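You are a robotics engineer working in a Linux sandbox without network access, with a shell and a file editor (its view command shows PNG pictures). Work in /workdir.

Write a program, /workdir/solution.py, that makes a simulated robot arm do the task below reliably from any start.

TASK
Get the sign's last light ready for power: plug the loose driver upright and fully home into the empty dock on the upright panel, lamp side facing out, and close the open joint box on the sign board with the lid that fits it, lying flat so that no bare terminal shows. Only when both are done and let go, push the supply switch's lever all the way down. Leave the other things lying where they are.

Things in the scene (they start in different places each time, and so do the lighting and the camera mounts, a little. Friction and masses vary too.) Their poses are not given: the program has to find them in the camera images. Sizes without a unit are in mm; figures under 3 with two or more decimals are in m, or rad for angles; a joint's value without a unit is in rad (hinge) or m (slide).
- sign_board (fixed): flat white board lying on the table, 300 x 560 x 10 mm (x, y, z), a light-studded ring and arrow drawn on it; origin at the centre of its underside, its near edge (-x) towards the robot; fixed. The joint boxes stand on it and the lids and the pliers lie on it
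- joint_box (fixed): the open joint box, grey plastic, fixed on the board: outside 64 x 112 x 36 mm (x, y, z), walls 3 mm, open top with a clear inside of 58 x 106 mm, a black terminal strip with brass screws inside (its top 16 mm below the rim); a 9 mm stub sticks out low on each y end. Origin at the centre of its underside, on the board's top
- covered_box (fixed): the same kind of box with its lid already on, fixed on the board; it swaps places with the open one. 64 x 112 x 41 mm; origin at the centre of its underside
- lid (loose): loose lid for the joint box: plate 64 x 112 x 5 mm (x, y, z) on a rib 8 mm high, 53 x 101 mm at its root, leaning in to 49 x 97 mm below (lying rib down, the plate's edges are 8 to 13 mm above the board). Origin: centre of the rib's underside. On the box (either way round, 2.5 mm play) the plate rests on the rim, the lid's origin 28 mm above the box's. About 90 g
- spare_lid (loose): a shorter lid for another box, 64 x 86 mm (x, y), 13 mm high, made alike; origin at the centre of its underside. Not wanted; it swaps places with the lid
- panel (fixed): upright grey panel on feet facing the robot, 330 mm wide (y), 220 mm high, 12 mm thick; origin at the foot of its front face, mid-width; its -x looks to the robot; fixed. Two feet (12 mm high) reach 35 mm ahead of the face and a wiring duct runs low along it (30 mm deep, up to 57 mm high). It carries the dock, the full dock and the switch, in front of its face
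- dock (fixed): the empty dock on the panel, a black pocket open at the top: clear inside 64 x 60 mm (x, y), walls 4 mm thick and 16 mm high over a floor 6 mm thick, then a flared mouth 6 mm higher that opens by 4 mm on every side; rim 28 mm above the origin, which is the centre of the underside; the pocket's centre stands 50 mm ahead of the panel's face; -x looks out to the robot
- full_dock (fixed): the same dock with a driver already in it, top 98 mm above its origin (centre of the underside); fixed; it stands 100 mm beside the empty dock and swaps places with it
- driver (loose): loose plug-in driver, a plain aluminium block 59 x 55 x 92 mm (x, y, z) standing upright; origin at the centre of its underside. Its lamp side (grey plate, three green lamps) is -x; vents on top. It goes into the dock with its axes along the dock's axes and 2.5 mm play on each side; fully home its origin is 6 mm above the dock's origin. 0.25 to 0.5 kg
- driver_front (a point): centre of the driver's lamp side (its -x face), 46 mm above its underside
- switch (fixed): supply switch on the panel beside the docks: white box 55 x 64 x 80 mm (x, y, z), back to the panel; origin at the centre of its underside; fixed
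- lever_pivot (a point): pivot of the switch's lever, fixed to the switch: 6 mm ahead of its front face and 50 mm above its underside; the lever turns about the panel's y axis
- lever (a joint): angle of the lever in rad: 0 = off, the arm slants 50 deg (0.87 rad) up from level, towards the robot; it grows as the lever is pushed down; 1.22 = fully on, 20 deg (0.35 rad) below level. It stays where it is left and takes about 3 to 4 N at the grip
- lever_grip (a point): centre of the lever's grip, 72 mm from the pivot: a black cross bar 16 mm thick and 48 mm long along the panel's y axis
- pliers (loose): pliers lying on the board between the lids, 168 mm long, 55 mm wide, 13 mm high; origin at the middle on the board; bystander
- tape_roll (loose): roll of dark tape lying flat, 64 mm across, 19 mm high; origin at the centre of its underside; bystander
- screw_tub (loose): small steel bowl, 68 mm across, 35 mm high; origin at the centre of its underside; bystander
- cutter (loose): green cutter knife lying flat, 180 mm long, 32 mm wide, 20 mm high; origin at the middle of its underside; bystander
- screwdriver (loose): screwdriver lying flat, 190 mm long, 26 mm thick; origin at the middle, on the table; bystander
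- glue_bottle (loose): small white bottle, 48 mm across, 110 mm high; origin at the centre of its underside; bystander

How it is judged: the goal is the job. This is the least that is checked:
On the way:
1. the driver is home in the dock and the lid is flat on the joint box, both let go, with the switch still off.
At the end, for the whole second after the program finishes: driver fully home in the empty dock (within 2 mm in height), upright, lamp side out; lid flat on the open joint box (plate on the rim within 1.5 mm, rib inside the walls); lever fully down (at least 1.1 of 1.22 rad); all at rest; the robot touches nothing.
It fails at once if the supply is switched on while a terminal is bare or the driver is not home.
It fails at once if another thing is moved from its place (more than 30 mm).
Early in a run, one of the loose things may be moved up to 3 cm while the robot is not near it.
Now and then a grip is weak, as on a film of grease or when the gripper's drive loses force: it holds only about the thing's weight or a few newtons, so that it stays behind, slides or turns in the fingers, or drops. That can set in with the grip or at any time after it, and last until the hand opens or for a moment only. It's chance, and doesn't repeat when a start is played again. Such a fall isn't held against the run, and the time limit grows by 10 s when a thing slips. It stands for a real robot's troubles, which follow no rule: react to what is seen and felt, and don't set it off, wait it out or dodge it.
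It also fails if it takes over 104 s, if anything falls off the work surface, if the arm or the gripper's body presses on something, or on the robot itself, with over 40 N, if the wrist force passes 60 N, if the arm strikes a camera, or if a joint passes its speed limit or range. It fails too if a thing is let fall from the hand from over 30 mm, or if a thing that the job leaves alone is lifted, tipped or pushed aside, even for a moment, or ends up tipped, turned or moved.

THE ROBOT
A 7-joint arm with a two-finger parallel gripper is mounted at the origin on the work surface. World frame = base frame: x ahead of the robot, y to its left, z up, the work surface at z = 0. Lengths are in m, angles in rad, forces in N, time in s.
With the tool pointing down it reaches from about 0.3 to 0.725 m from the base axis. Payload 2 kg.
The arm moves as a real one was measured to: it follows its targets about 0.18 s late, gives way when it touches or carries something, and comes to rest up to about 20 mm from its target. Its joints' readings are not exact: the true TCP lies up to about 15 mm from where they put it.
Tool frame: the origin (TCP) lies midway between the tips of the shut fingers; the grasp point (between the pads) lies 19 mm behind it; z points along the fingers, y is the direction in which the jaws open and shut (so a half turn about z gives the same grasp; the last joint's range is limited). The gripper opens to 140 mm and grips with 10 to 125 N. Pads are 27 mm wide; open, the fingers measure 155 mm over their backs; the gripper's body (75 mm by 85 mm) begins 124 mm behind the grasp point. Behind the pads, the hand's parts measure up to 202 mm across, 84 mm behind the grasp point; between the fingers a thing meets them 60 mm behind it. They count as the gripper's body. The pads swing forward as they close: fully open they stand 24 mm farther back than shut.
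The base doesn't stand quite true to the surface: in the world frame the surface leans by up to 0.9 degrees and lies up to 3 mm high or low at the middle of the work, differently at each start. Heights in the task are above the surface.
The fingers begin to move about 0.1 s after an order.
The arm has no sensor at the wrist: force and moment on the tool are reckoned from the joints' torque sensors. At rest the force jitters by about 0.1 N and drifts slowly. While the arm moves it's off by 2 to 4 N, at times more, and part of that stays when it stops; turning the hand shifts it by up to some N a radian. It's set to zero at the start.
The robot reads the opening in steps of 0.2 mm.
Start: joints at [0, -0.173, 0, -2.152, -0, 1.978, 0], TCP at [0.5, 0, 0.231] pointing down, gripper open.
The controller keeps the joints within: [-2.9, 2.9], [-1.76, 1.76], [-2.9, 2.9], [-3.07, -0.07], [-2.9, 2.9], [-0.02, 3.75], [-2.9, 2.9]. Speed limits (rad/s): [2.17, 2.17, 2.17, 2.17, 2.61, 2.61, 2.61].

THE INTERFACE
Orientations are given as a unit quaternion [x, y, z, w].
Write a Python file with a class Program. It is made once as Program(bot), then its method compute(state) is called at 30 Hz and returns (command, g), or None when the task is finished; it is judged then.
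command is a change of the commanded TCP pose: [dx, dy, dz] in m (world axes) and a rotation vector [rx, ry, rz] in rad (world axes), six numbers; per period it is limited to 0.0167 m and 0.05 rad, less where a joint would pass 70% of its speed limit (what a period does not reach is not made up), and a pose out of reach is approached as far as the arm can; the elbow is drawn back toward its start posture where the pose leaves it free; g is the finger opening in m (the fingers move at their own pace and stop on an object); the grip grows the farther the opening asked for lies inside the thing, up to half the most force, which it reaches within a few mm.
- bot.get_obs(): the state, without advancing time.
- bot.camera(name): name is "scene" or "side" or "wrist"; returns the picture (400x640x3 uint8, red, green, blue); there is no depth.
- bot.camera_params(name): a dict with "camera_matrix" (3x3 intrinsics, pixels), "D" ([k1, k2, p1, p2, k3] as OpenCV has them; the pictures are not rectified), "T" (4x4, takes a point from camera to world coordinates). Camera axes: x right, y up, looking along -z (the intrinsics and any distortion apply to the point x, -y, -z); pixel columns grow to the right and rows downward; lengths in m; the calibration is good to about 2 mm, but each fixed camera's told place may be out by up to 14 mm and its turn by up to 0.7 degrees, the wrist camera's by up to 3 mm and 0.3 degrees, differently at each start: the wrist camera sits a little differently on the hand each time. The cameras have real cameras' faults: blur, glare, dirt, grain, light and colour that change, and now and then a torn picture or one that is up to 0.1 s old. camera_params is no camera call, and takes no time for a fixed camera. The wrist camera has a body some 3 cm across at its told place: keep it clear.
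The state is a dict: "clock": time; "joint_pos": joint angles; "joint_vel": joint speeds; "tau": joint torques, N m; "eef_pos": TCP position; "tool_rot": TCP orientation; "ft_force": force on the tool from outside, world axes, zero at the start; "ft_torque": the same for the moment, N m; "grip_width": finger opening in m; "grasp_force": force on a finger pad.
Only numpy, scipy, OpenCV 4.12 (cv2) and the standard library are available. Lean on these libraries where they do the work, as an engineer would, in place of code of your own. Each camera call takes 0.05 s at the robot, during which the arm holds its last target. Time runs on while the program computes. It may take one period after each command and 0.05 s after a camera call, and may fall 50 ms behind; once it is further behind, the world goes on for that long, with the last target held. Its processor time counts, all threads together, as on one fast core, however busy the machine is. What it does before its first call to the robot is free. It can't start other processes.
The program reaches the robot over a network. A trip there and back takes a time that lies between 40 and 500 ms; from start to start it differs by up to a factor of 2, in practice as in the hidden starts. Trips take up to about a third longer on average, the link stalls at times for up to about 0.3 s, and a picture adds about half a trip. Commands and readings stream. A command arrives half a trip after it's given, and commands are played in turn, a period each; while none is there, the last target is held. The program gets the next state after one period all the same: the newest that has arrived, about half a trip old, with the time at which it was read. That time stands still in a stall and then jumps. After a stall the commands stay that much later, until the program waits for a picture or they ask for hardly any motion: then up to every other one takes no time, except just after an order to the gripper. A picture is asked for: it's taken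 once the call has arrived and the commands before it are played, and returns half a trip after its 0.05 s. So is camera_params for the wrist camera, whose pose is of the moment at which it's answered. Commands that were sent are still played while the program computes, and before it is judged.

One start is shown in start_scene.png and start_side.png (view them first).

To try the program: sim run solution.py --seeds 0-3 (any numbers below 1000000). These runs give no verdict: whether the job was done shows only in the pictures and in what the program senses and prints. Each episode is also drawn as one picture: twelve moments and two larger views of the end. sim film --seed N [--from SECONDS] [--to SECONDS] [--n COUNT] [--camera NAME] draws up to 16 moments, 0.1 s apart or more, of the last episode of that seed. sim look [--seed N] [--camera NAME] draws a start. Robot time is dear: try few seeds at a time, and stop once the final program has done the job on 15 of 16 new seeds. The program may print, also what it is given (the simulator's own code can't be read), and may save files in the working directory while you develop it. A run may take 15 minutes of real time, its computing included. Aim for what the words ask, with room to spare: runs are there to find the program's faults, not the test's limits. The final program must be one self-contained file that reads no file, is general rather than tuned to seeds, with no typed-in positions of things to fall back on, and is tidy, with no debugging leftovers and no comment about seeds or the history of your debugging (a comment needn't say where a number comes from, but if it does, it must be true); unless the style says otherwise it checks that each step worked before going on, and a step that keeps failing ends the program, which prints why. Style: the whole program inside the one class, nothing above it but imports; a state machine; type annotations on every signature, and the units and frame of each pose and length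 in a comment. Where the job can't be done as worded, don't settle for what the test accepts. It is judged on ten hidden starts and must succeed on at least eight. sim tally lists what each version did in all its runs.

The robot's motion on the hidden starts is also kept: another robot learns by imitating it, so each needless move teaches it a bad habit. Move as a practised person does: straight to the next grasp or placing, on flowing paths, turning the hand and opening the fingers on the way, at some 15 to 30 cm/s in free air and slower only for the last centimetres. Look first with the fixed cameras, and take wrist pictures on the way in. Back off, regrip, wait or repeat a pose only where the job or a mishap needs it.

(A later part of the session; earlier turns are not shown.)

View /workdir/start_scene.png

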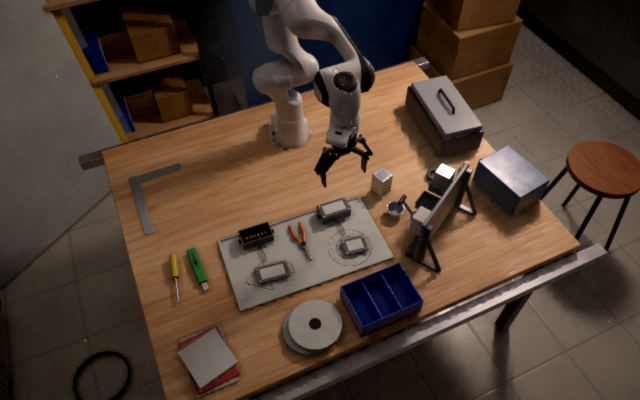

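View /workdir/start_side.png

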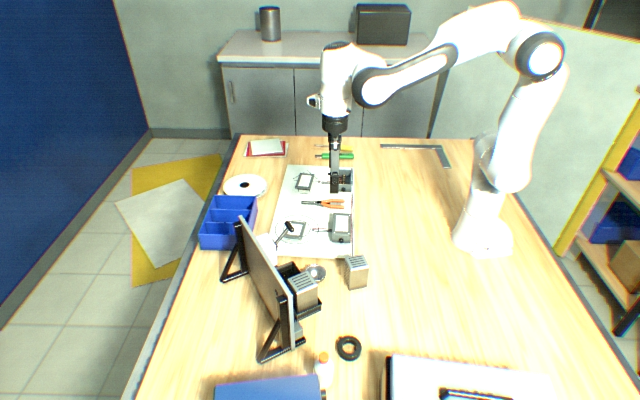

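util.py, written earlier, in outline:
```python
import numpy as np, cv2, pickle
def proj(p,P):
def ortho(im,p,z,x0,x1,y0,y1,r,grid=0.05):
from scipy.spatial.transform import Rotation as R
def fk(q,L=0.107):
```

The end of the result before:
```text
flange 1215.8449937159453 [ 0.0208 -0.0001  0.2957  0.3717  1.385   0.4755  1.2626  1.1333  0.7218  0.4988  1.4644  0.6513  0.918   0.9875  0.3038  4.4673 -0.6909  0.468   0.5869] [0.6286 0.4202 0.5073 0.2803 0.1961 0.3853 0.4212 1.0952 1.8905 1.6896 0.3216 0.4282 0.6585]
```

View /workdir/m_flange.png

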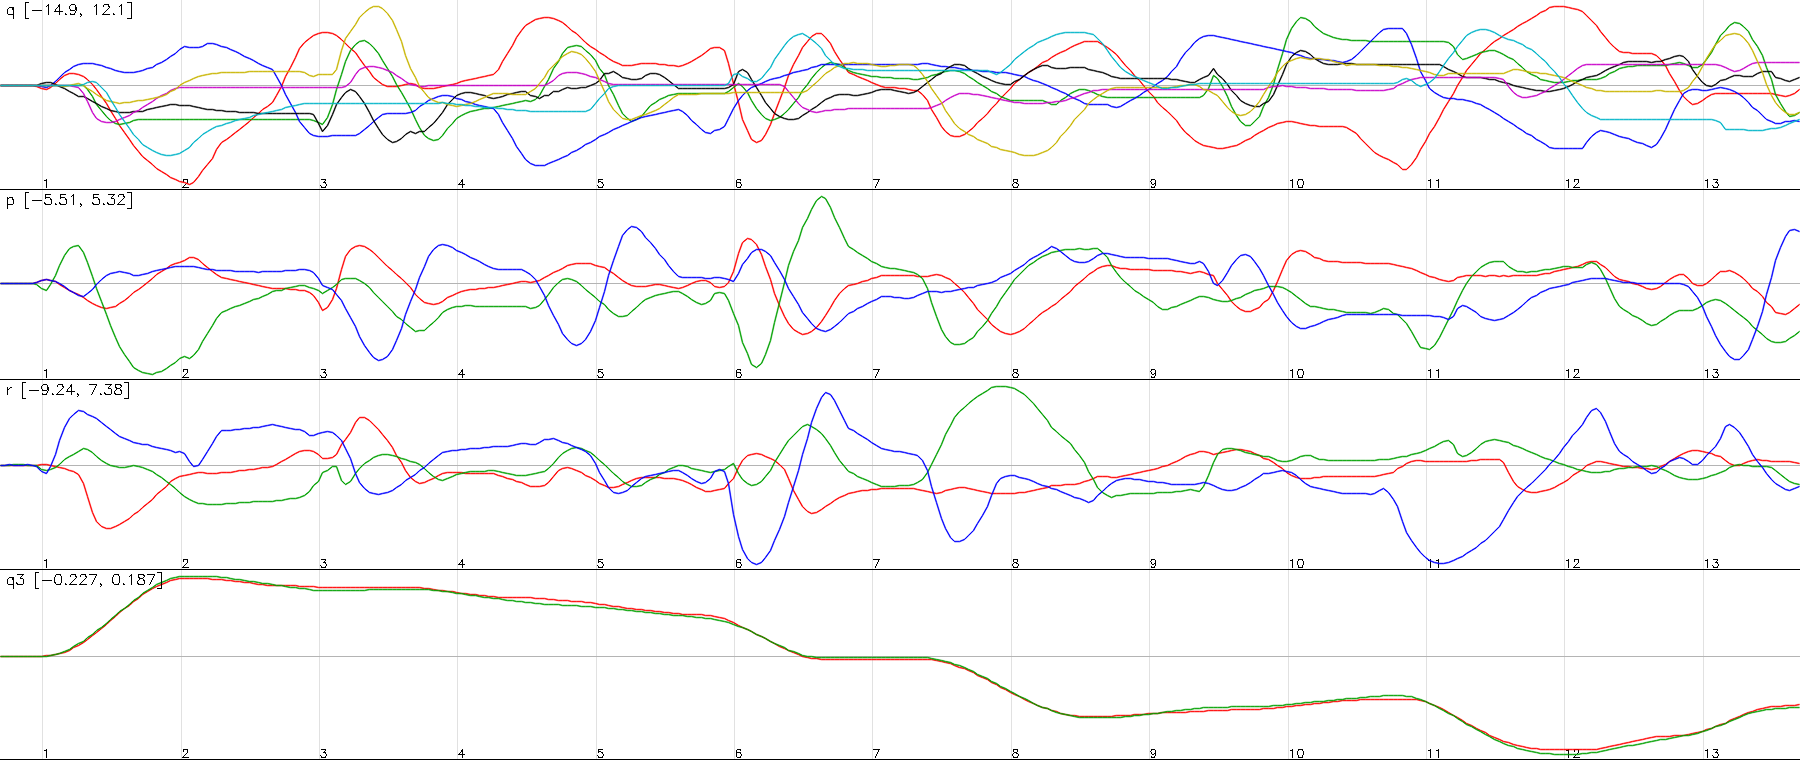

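```bash
cd /workdir; cat >> util.py <<'E'
MOUNT=np.array([[-0.0004,-0.9796,-0.2012,-0.0673],[-1,0.0003,0.0007,-0.0011],[-0.0006,0.2012,-0.9796,-0.2246],[0,0,0,1]])
WK=np.array([[434.75,0,322.44],[0,434.75,211.31],[0,0,1]])
def wp(st):
    T=np.eye(4);T[:3,:3]=R.from_quat(st['tool_rot']).as_matrix();T[:3,3]=st['eef_pos']
    return dict(T=T@MOUNT,camera_matrix=WK,D=np.array([.1531,0,0,0,0]))
def wpics(n):
    log,pics=pickle.load(open(f'data/s1_{n}.pkl','rb'))
    return [(p['im'],wp(p['st'])) for p in pics if p['cam']=='wrist']
def ray(p,uv):
    n=cv2.undistortPoints(np.array([[uv]],float),p['camera_matrix'],p['D'])[0,0]
    return p['T'][:3,3],p['T'][:3,:3]@np.array([n[0],-n[1],-1])
def tri(obs):
    A=np.zeros((3,3));b=np.zeros(3)
    for p,uv in obs:
        o,d=ray(p,uv);d/=np.linalg.norm(d);M=np.eye(3)-np.outer(d,d);A+=M;b+=M@o
    return np.linalg.solve(A,b)
E
python3 -c "
from util import *
w=wpics(1);w2=wpics(2)
c=lambda im,x,y,W=320,H=200:cv2.resize(im[y:y+H,x:x+W,::-1],None,fx=3,fy=3,interpolation=cv2.INTER_CUBIC)
cv2.imwrite('m.png',np.vstack([np.hstack([c(w[2][0],150,200),c(w[3][0],130,150)]),np.hstack([c(w[4][0],280,190),c(w[3][0],0,120)]),np.hstack([c(w[7][0],140,50),c(w2[2][0],150,200)])]))"
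```

View /workdir/m.png

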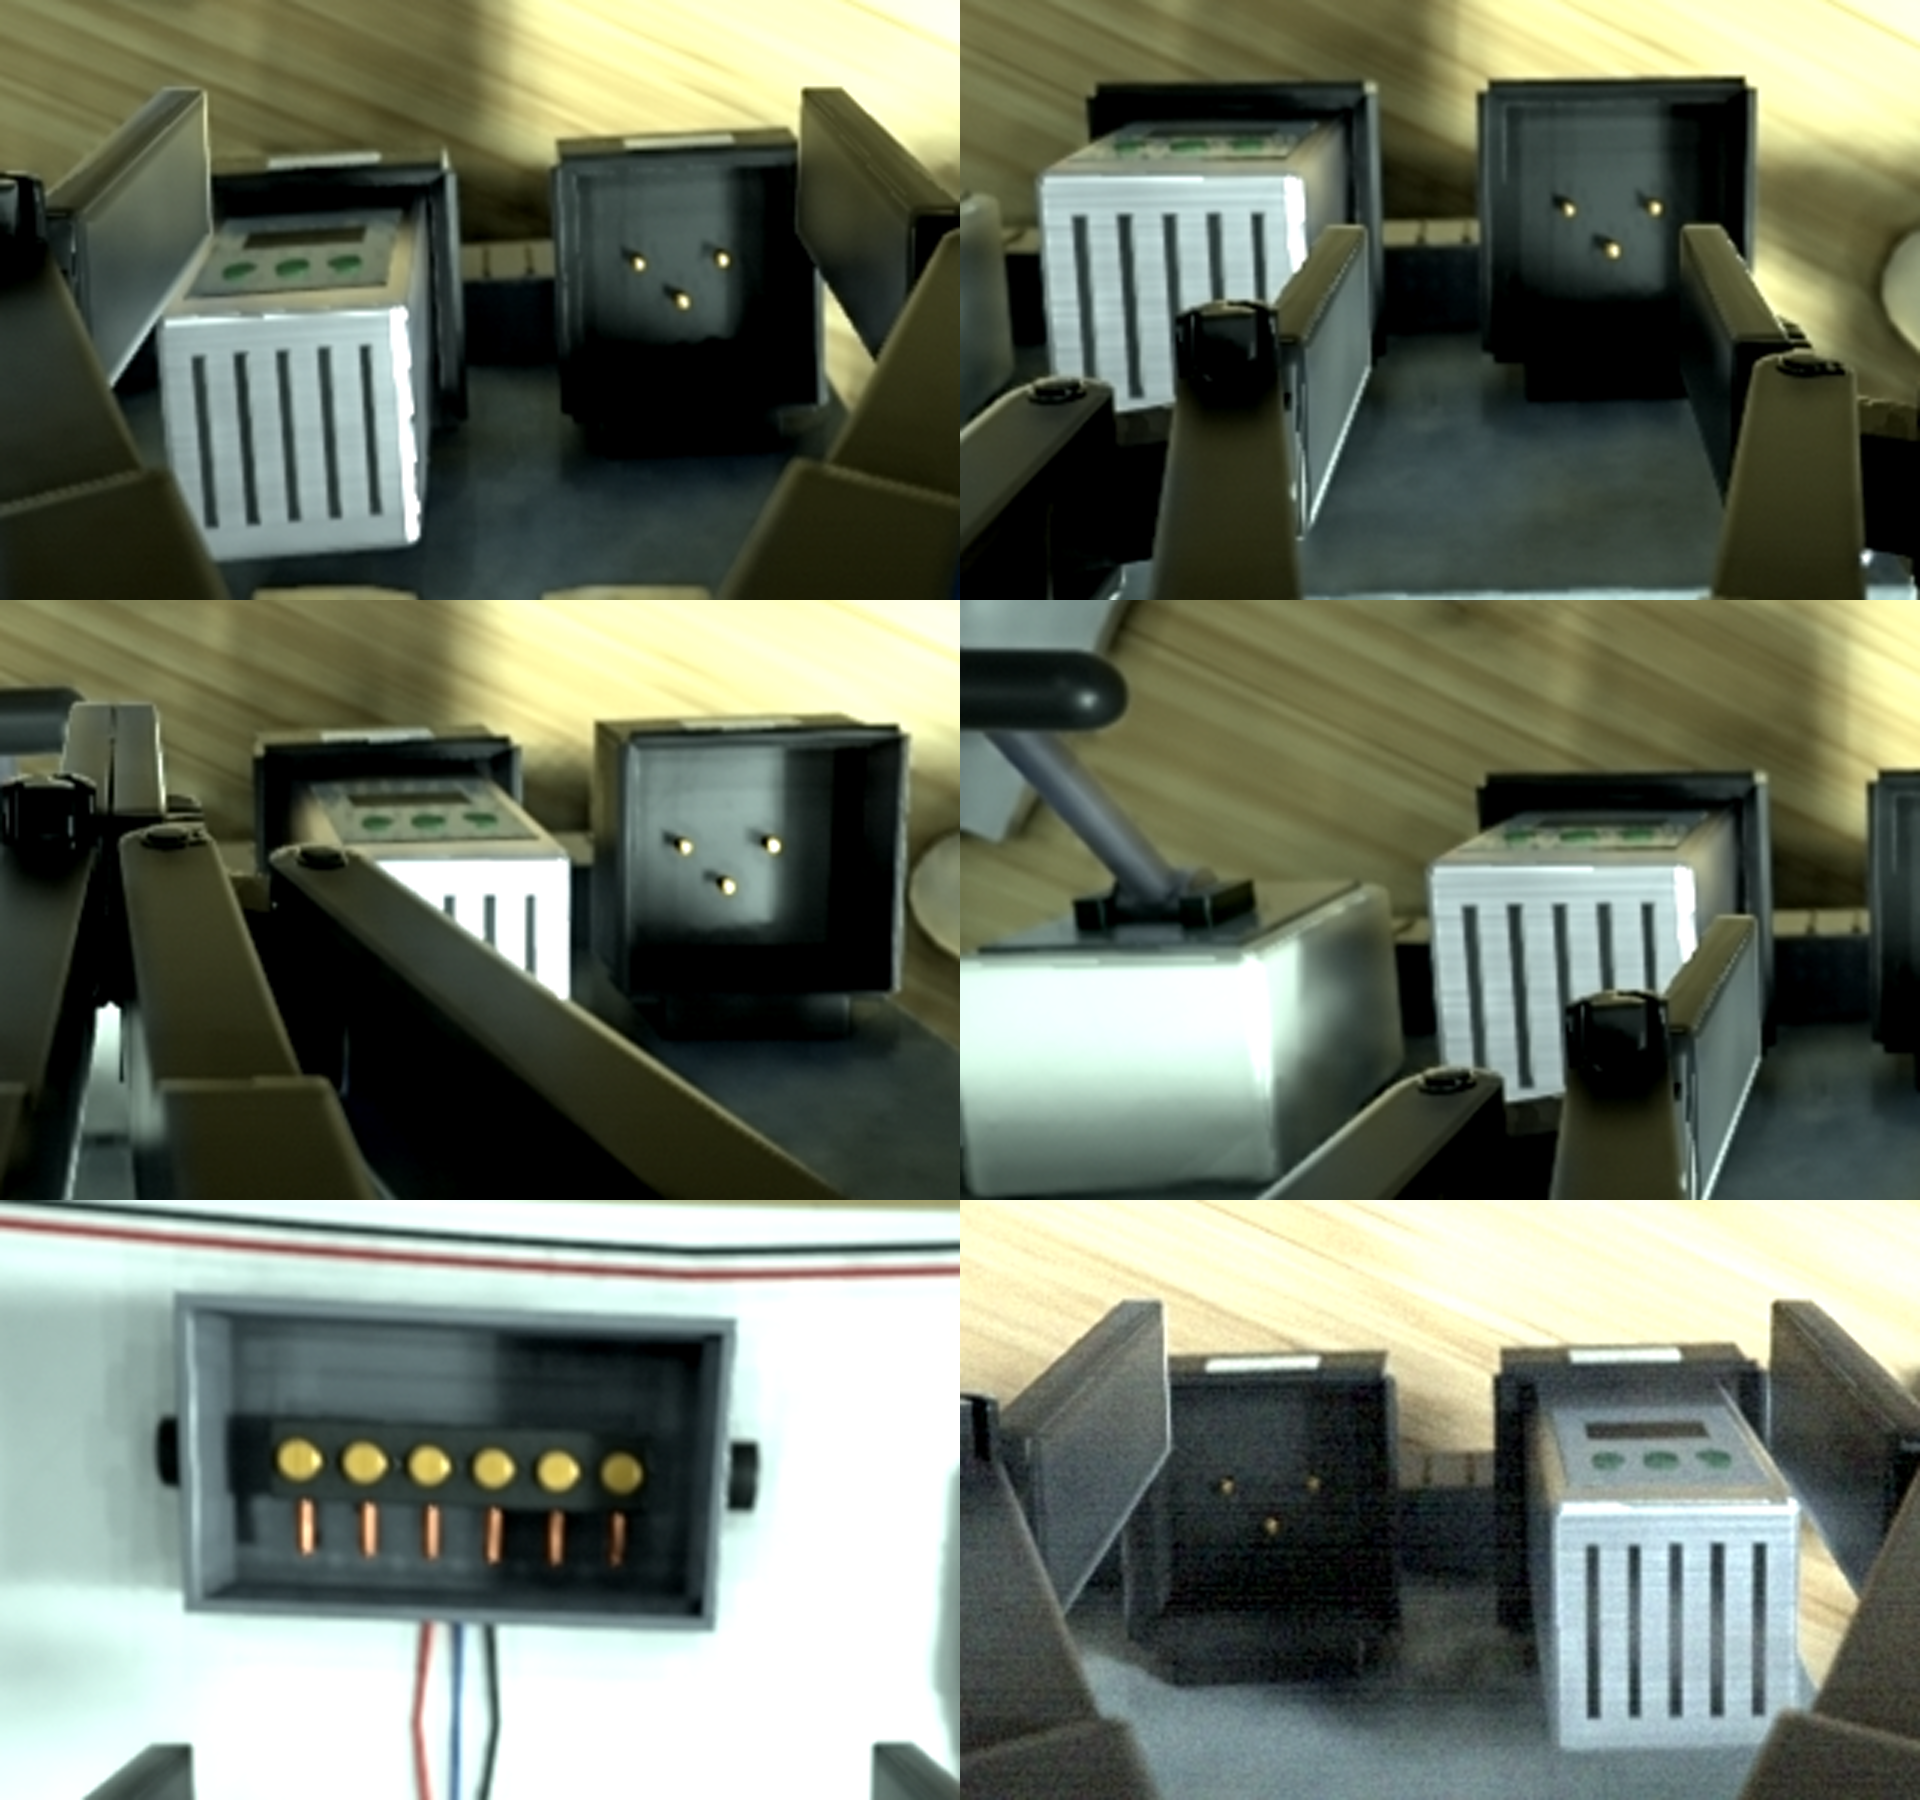

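```bash
cd /workdir; mkdir -p looks; time (for s in $(seq 100 147); do for c in scene side; do f=$(sim look --seed $s --camera $c | awk '{print $2}'); mv $f looks/${c}_$s.png; done; done); ls looks | wc -l
python3 -c "
from util import *
w=wpics(1)
f=lambda x,y,X,Y:(x+(X+.5)/3-.5,y+(Y+.5)/3-.5)
# vent ends, pins, lever
A=lambda X,Y:(w[2][1],f(150,200,X,Y));B=lambda X,Y:(w[3][1],f(130,150,X-960,Y));C=lambda X,Y:(w[4][1],f(280,190,X,Y-600))
for nm,o in dict(v1f=[A(197,356),B(1079,215)],v5f=[A(365,346),B(1258,213),C(530,896)],v2b=[A(253,524),B(1136,397)],pinL=[A(639,263),B(1568,209),C(684,846)],pinR=[A(722,259),B(1655,208),C(773,845)],pinB=[A(683,301),B(1613,250),C(728,886)],tl=[A(163,320),B(1040,178)],tr=[A(408,310),B(1303,175),C(568,857)],dockFL=[A(558,155),B(1490,79),C(633,728)],lever=[(w[2][1],(68,263)),(w[4][1],(284,231))],levend=[(w[2][1],(110,263)),(w[3][1],(55,150))]).items(): print(nm,tri(o))
cv2.imwrite('m.png',np.hstack([ortho(*w[1],.092,.35,.5,.15,.3,.00025,0),ortho(*w[8],.023,.53,.68,-.39,-.24,.00025,0),ortho(*w[7],.046,.38,.53,-.39,-.24,.00025,0)]))
"
```

View /workdir/m.png

```text
96
v1f [0.6181 0.2565 0.2003]
v5f [0.6046 0.2886 0.1937]
v2b [0.6492 0.2824 0.2013]
pinL [0.5921 0.3607 0.1019]
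pinR [0.5813 0.3832 0.1006]
pinB [0.5977 0.378  0.1011]
tl [0.6148 0.2464 0.1979]
tr [0.5937 0.2938 0.1907]
dockFL [0.5658 0.3227 0.1211]
lever [0.6135 0.1653 0.2078]
levend [0.6046 0.1868 0.206 ]

real	9m44.738s
user	0m6.773s
sys	0m2.471s
Traceback (most recent call last):
  File "<string>", line 8, in <module>
    cv2.imwrite('m.png',np.hstack([ortho(*w[1],.092,.35,.5,.15,.3,.00025,0),ortho(*w[8],.023,.53,.68,-.39,-.24,.00025,0),ortho(*w[7],.046,.38,.53,-.39,-.24,.00025,0)]))
                        ~~~~~~~~~^^^^^^^^^^^^^^^^^^^^^^^^^^^^^^^^^^^^^^^^^^^^^^^^^^^^^^^^^^^^^^^^^^^^^^^^^^^^^^^^^^^^^^^^^^^^^^^^^^^^^^^^^^^^^^^^^^^^^^^^^^^^^^^^^^^^^^
ValueError: all the input array dimensions except for the concatenation axis must match exactly, but along dimension 0, the array at index 0 has size 600 and the array at index 1 has size 601
```

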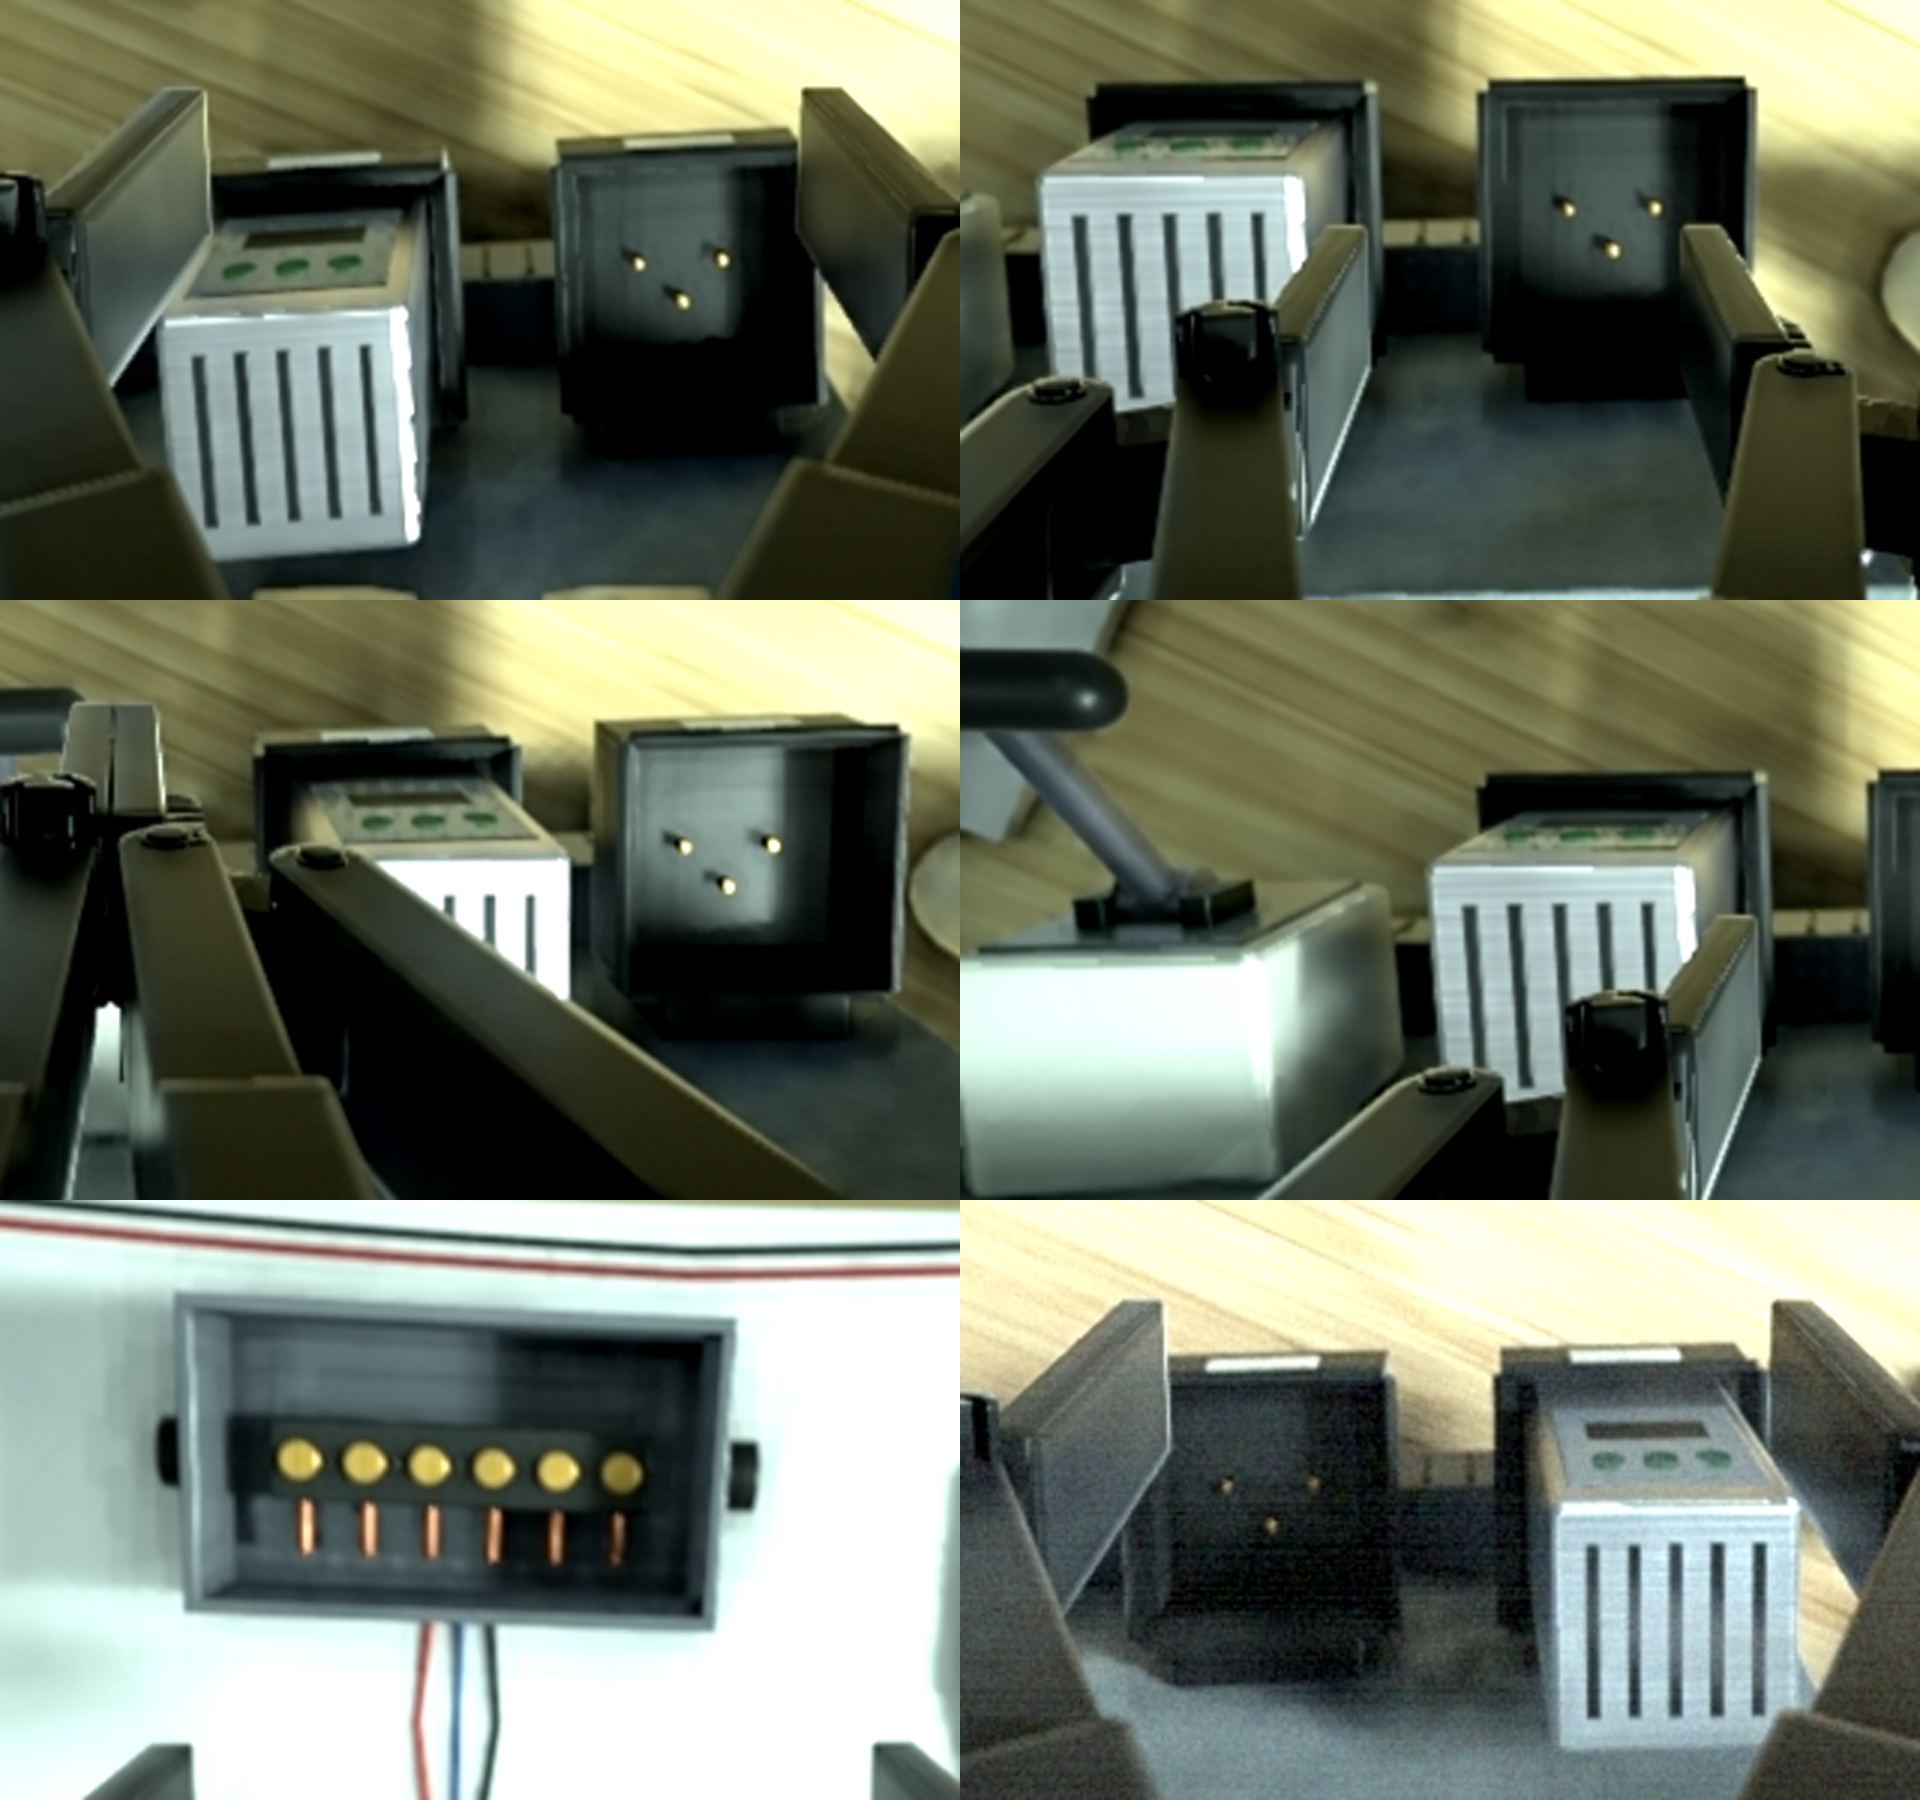

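```bash
cd /workdir; python3 -c "
from util import *
w=wpics(1)
cv2.imwrite('m.png',np.hstack([a[:600,:600] for a in [ortho(*w[1],.092,.35,.5,.15,.3,.00025,0),ortho(*w[8],.023,.53,.68,-.39,-.24,.00025,0),ortho(*w[7],.046,.38,.53,-.39,-.24,.00025,0)]]))
"
cat > reg.py <<'E'
from util import *
import glob
ref=pickle.load(open('data/s0_0.pkl','rb'))
def feat(im):
    g=np.log(cv2.GaussianBlur(im.astype('f4').mean(2),(0,0),1.2)+10);g=g-cv2.GaussianBlur(g,(0,0),8);return g/np.sqrt(cv2.GaussianBlur(g*g,(0,0),15)+.002)
out={}
for s in range(100,148):
  d={}
  for c in ('scene','side'):
    im=cv2.imread(f'looks/{c}_{s}.png')[...,::-1].copy();p=ref[c+'_p']
    m=np.zeros((400,640),'u1')
    P=lambda x0,x1,y0,y1:proj(p,np.array([[x0,y0,0],[x1,y0,0],[x1,y1,0],[x0,y1,0]])).astype('i4')
    cv2.fillPoly(m,[P(-.2,1.,-.85,.75 if c=='scene' else .55)],255);cv2.fillPoly(m,[P(.33,.78,-.68,.55)],0)
    a,b=feat(ref[c]),feat(im);best=None
    t=cv2.phaseCorrelate(a*(m>0).astype('f4'),b)[0]
    for t in (t,(0,0)):
      H=np.array([[1,0,t[0]],[0,1,t[1]],[0,0,1]],'f4')
      try:
        for sg in (4,2,.7): r,H=cv2.findTransformECC(cv2.GaussianBlur(b,(0,0),sg),cv2.GaussianBlur(a,(0,0),sg),np.linalg.inv(H).astype('f4'),cv2.MOTION_HOMOGRAPHY,(3,60,1e-5),m,1);H=np.linalg.inv(H)
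      except cv2.error: continue
      if best is None or r>best[0]: best=(r,H)
    r,H=best
    X=np.array([[x,y,0] for x in np.linspace(0,.9,5) for y in np.linspace(-.7,.5,5)]);uv=cv2.perspectiveTransform(proj(p,X)[None],H.astype(float))[0]
    ok,rv,tv=cv2.solvePnP(X,uv,p['camera_matrix'],p['D']);Rm=cv2.Rodrigues(rv)[0];T=np.eye(4);T[:3,:3]=Rm.T@np.diag([1,-1,-1]);T[:3,3]=(-Rm.T@tv)[:,0]
    d[c]=im;d[c+'_p']=dict(p,T=T);d[c+'_r']=r
  print(s,round(d['scene_r'],2),d['scene_p']['T'][:3,3],round(d['side_r'],2),d['side_p']['T'][:3,3]);out[s]=d
pickle.dump(out,open('looks/all.pkl','wb'))
E
python3 reg.py
```

View /workdir/m.png

```text
100 0.68 [ 1.5277 -0.4858  1.5181] 0.53 [0.5225 1.0061 0.9235]
Traceback (most recent call last):
  File "/workdir/reg.py", line 22, in <module>
    r,H=best
    ^^^
TypeError: cannot unpack non-iterable NoneType object
```

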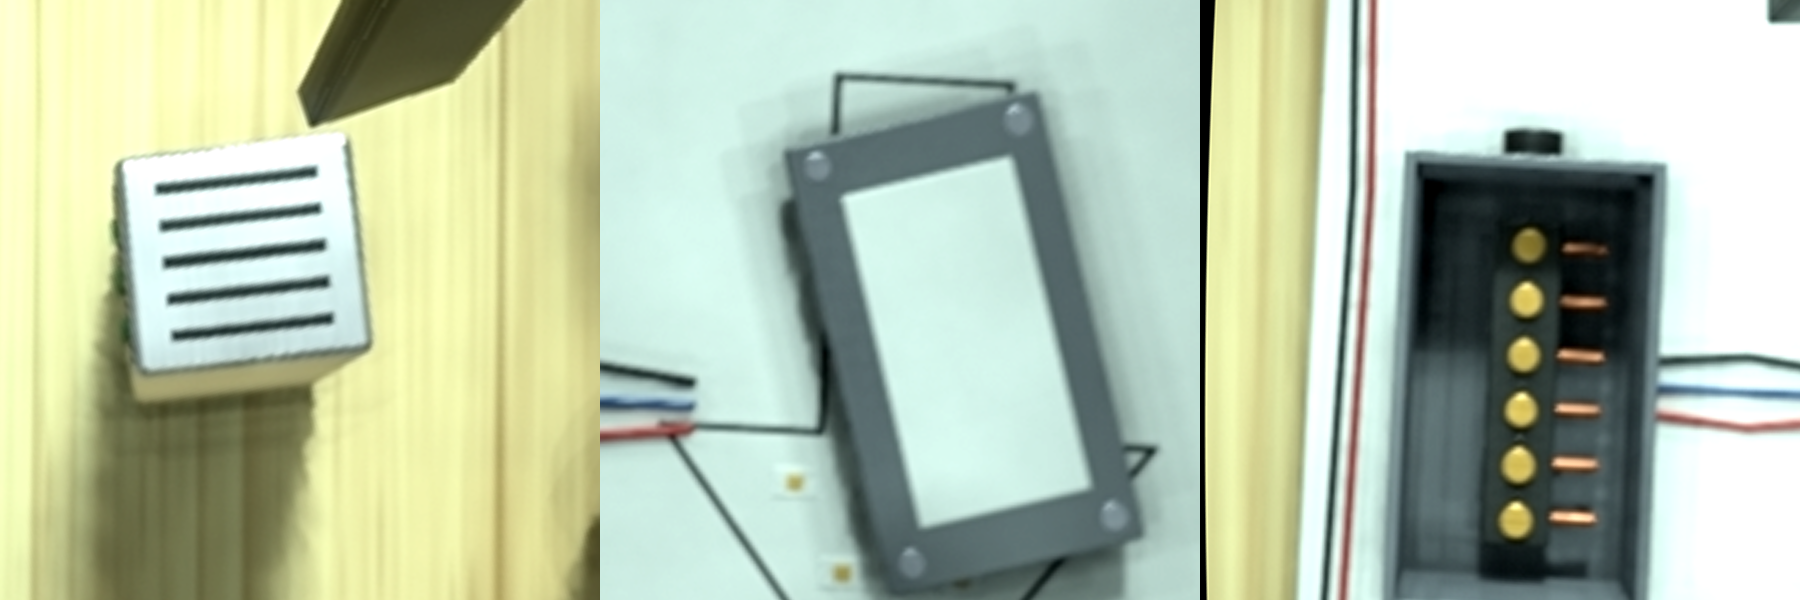

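```bash
cd /workdir; python3 - <<'E'
s=open('reg.py').read()
s=s.replace("""    t=cv2.phaseCorrelate(a*(m>0).astype('f4'),b)[0]
    for t in (t,(0,0)):
      H=np.array([[1,0,t[0]],[0,1,t[1]],[0,0,1]],'f4')
      try:
        for sg in (4,2,.7)""","""    cand=[]
    for an in np.arange(-3,3.1,1):
      for sc in (.96,.98,1,1.02,1.04):
        A=cv2.getRotationMatrix2D((320,220),an,sc);cc=cv2.matchTemplate(np.pad(b,30),cv2.warpAffine(a*(m>0),A,(640,400)),cv2.TM_CCORR);_,v,_,l=cv2.minMaxLoc(cc)
        A[:,2]+=np.array(l)-30;cand.append((v,np.vstack([A,[0,0,1]])))
    for v,H in sorted(cand,key=lambda c:-c[0])[:2]:
      try:
        for sg in (2,.7)""")
s=s.replace("    r,H=best\n","    r,H=best if best else (0,max(cand,key=lambda c:c[0])[1])\n")
open('reg.py','w').write(s)
E
python3 reg.py;  python3 -c "
from util import *
D=pickle.load(open('looks/all.pkl','rb'))
rows=[np.hstack([ortho(D[s][c],D[s][c+'_p'],.092,.3,.78,-.5,.5,.003,0)[:330,:160] for s in range(a,a+12)]) for a in (100,112) for c in ('scene','side')]
cv2.imwrite('m.png',np.vstack(rows))"
```

View /workdir/m.png

```text
100 0.68 [ 1.5277 -0.4858  1.5181] 0.53 [0.5235 1.0059 0.9263]
101 0.63 [ 1.5243 -0.4685  1.5406] 0.46 [0.5455 0.9976 0.8813]
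102 0.74 [ 1.5298 -0.4993  1.5325] 0.67 [0.5328 1.0003 0.9094]
103 0.73 [ 1.5005 -0.4844  1.5368] 0.47 [0.5136 0.997  0.9094]
104 0.69 [ 1.5217 -0.4709  1.5253] 0.65 [0.5291 1.013  0.8973]
105 0.69 [ 1.512  -0.5023  1.5288] 0.65 [0.5157 0.9666 0.9512]
106 0.79 [ 1.5053 -0.5163  1.5176] 0.63 [0.5042 0.9683 0.9207]
107 0.63 [ 1.5154 -0.4861  1.53  ] 0.58 [0.5437 0.9835 0.8845]
108 0.7 [ 1.5178 -0.4735  1.5115] 0.69 [0.5344 0.9861 0.8903]
109 0.65 [ 1.5176 -0.4826  1.5374] 0.6 [0.5504 1.0017 0.912 ]
110 0.66 [ 1.5032 -0.5056  1.5154] 0.56 [0.4959 0.9836 0.9315]
111 0.67 [ 1.5099 -0.4708  1.5389] 0.55 [0.5063 1.0122 0.8763]
112 0.68 [ 1.5145 -0.4933  1.5325] 0.58 [0.5298 0.9807 0.8751]
113 0.68 [ 1.5302 -0.4706  1.546 ] 0.53 [0.5105 1.01   0.903 ]
114 0.75 [ 1.5157 -0.4789  1.5312] 0.55 [0.5296 1.0141 0.888 ]
115 0.67 [ 1.5119 -0.476   1.5346] 0.56 [0.5311 1.0114 0.944 ]
116 0.79 [ 1.5296 -0.4766  1.5116] 0.64 [0.5353 0.9991 0.9155]
117 0.69 [ 1.5104 -0.4823  1.52  ] 0.52 [0.5254 0.9984 0.9213]
118 0.72 [ 1.5027 -0.4683  1.5113] 0.56 [0.5348 1.0019 0.8875]
119 0.62 [ 1.5172 -0.4847  1.5061] 0.34 [0.5069 1.0162 0.927 ]
120 0.63 [ 1.5102 -0.4913  1.5112] 0.54 [0.479  0.9995 0.9158]
121 0.66 [ 1.5098 -0.4847  1.5223] 0.51 [0.5243 1.0195 0.9201]
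122 0.63 [ 1.505  -0.5027  1.5261] 0.54 [0.5026 0.993  0.9307]
123 0.79 [ 1.5172 -0.5077  1.5065] 0.62 [0.5414 0.985  0.9144]
124 0.76 [ 1.5145 -0.4884  1.5208] 0.59 [0.5453 0.9805 0.9094]
125 0.71 [ 1.507  -0.4887  1.5246] 0.62 [0.5096 0.9943 0.9231]
126 0.71 [ 1.5055 -0.5023  1.4981] 0.54 [0.5094 0.9881 0.9386]
127 0.85 [ 1.5163 -0.5092  1.5136] 0.64 [0.4966 0.9747 0.9204]
128 0.65 [ 1.522  -0.4947  1.5262] 0.53 [0.5515 0.9671 0.9322]
129 0.65 [ 1.53   -0.4888  1.5308] 0.49 [0.4921 1.0032 0.945 ]
130 0.71 [ 1.5222 -0.4754  1.5055] 0.58 [0.5413 1.0197 0.9302]
131 0.76 [ 1.5237 -0.5002  1.5352] 0.54 [0.5538 0.9443 0.9317]
132 0.71 [ 1.5197 -0.4725  1.524 ] 0.76 [0.5197 0.9936 0.9075]
133 0.67 [ 1.509  -0.4909  1.5118] 0.44 [0.5943 0.9394 0.8282]
134 0.7 [ 1.5198 -0.4748  1.5307] 0.54 [0.5003 1.0102 0.9041]
135 0.81 [ 1.5217 -0.5088  1.5166] 0.59 [0.5227 1.0037 0.8965]
136 0.65 [ 1.5284 -0.4771  1.5167] 0.58 [0.517  0.9701 0.9322]
137 0.82 [ 1.5081 -0.5136  1.5126] 0.63 [0.5165 1.0053 0.9107]
138 0.61 [ 1.5233 -0.4924  1.5264] 0.5 [0.5061 0.9807 0.9559]
139 0.65 [ 1.5225 -0.4788  1.5475] 0.44 [0.506  0.986  0.9279]
140 0.77 [ 1.4973 -0.4925  1.5048] 0.62 [0.5363 0.9735 0.9269]
141 0.65 [ 1.4895 -0.4813  1.5308] 0.51 [0.5886 0.9251 0.8648]
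142 0.73 [ 1.5041 -0.4956  1.5336] 0.5 [0.5109 1.001  0.9006]
143 0.62 [ 1.5057 -0.4813  1.5183] 0.48 [0.4993 0.9805 0.9338]
144 0.77 [ 1.5176 -0.4844  1.525 ] 0.61 [0.4978 0.9943 0.9256]
145 0.7 [ 1.5096 -0.4804  1.5152] 0.56 [0.497  0.9758 0.9134]
146 0.69 [ 1.5153 -0.4967  1.5141] 0.49 [0.4926 0.9958 0.9065]
147 0.78 [ 1.4986 -0.5061  1.5027] 0.62 [0.5172 0.9809 0.8924]
```

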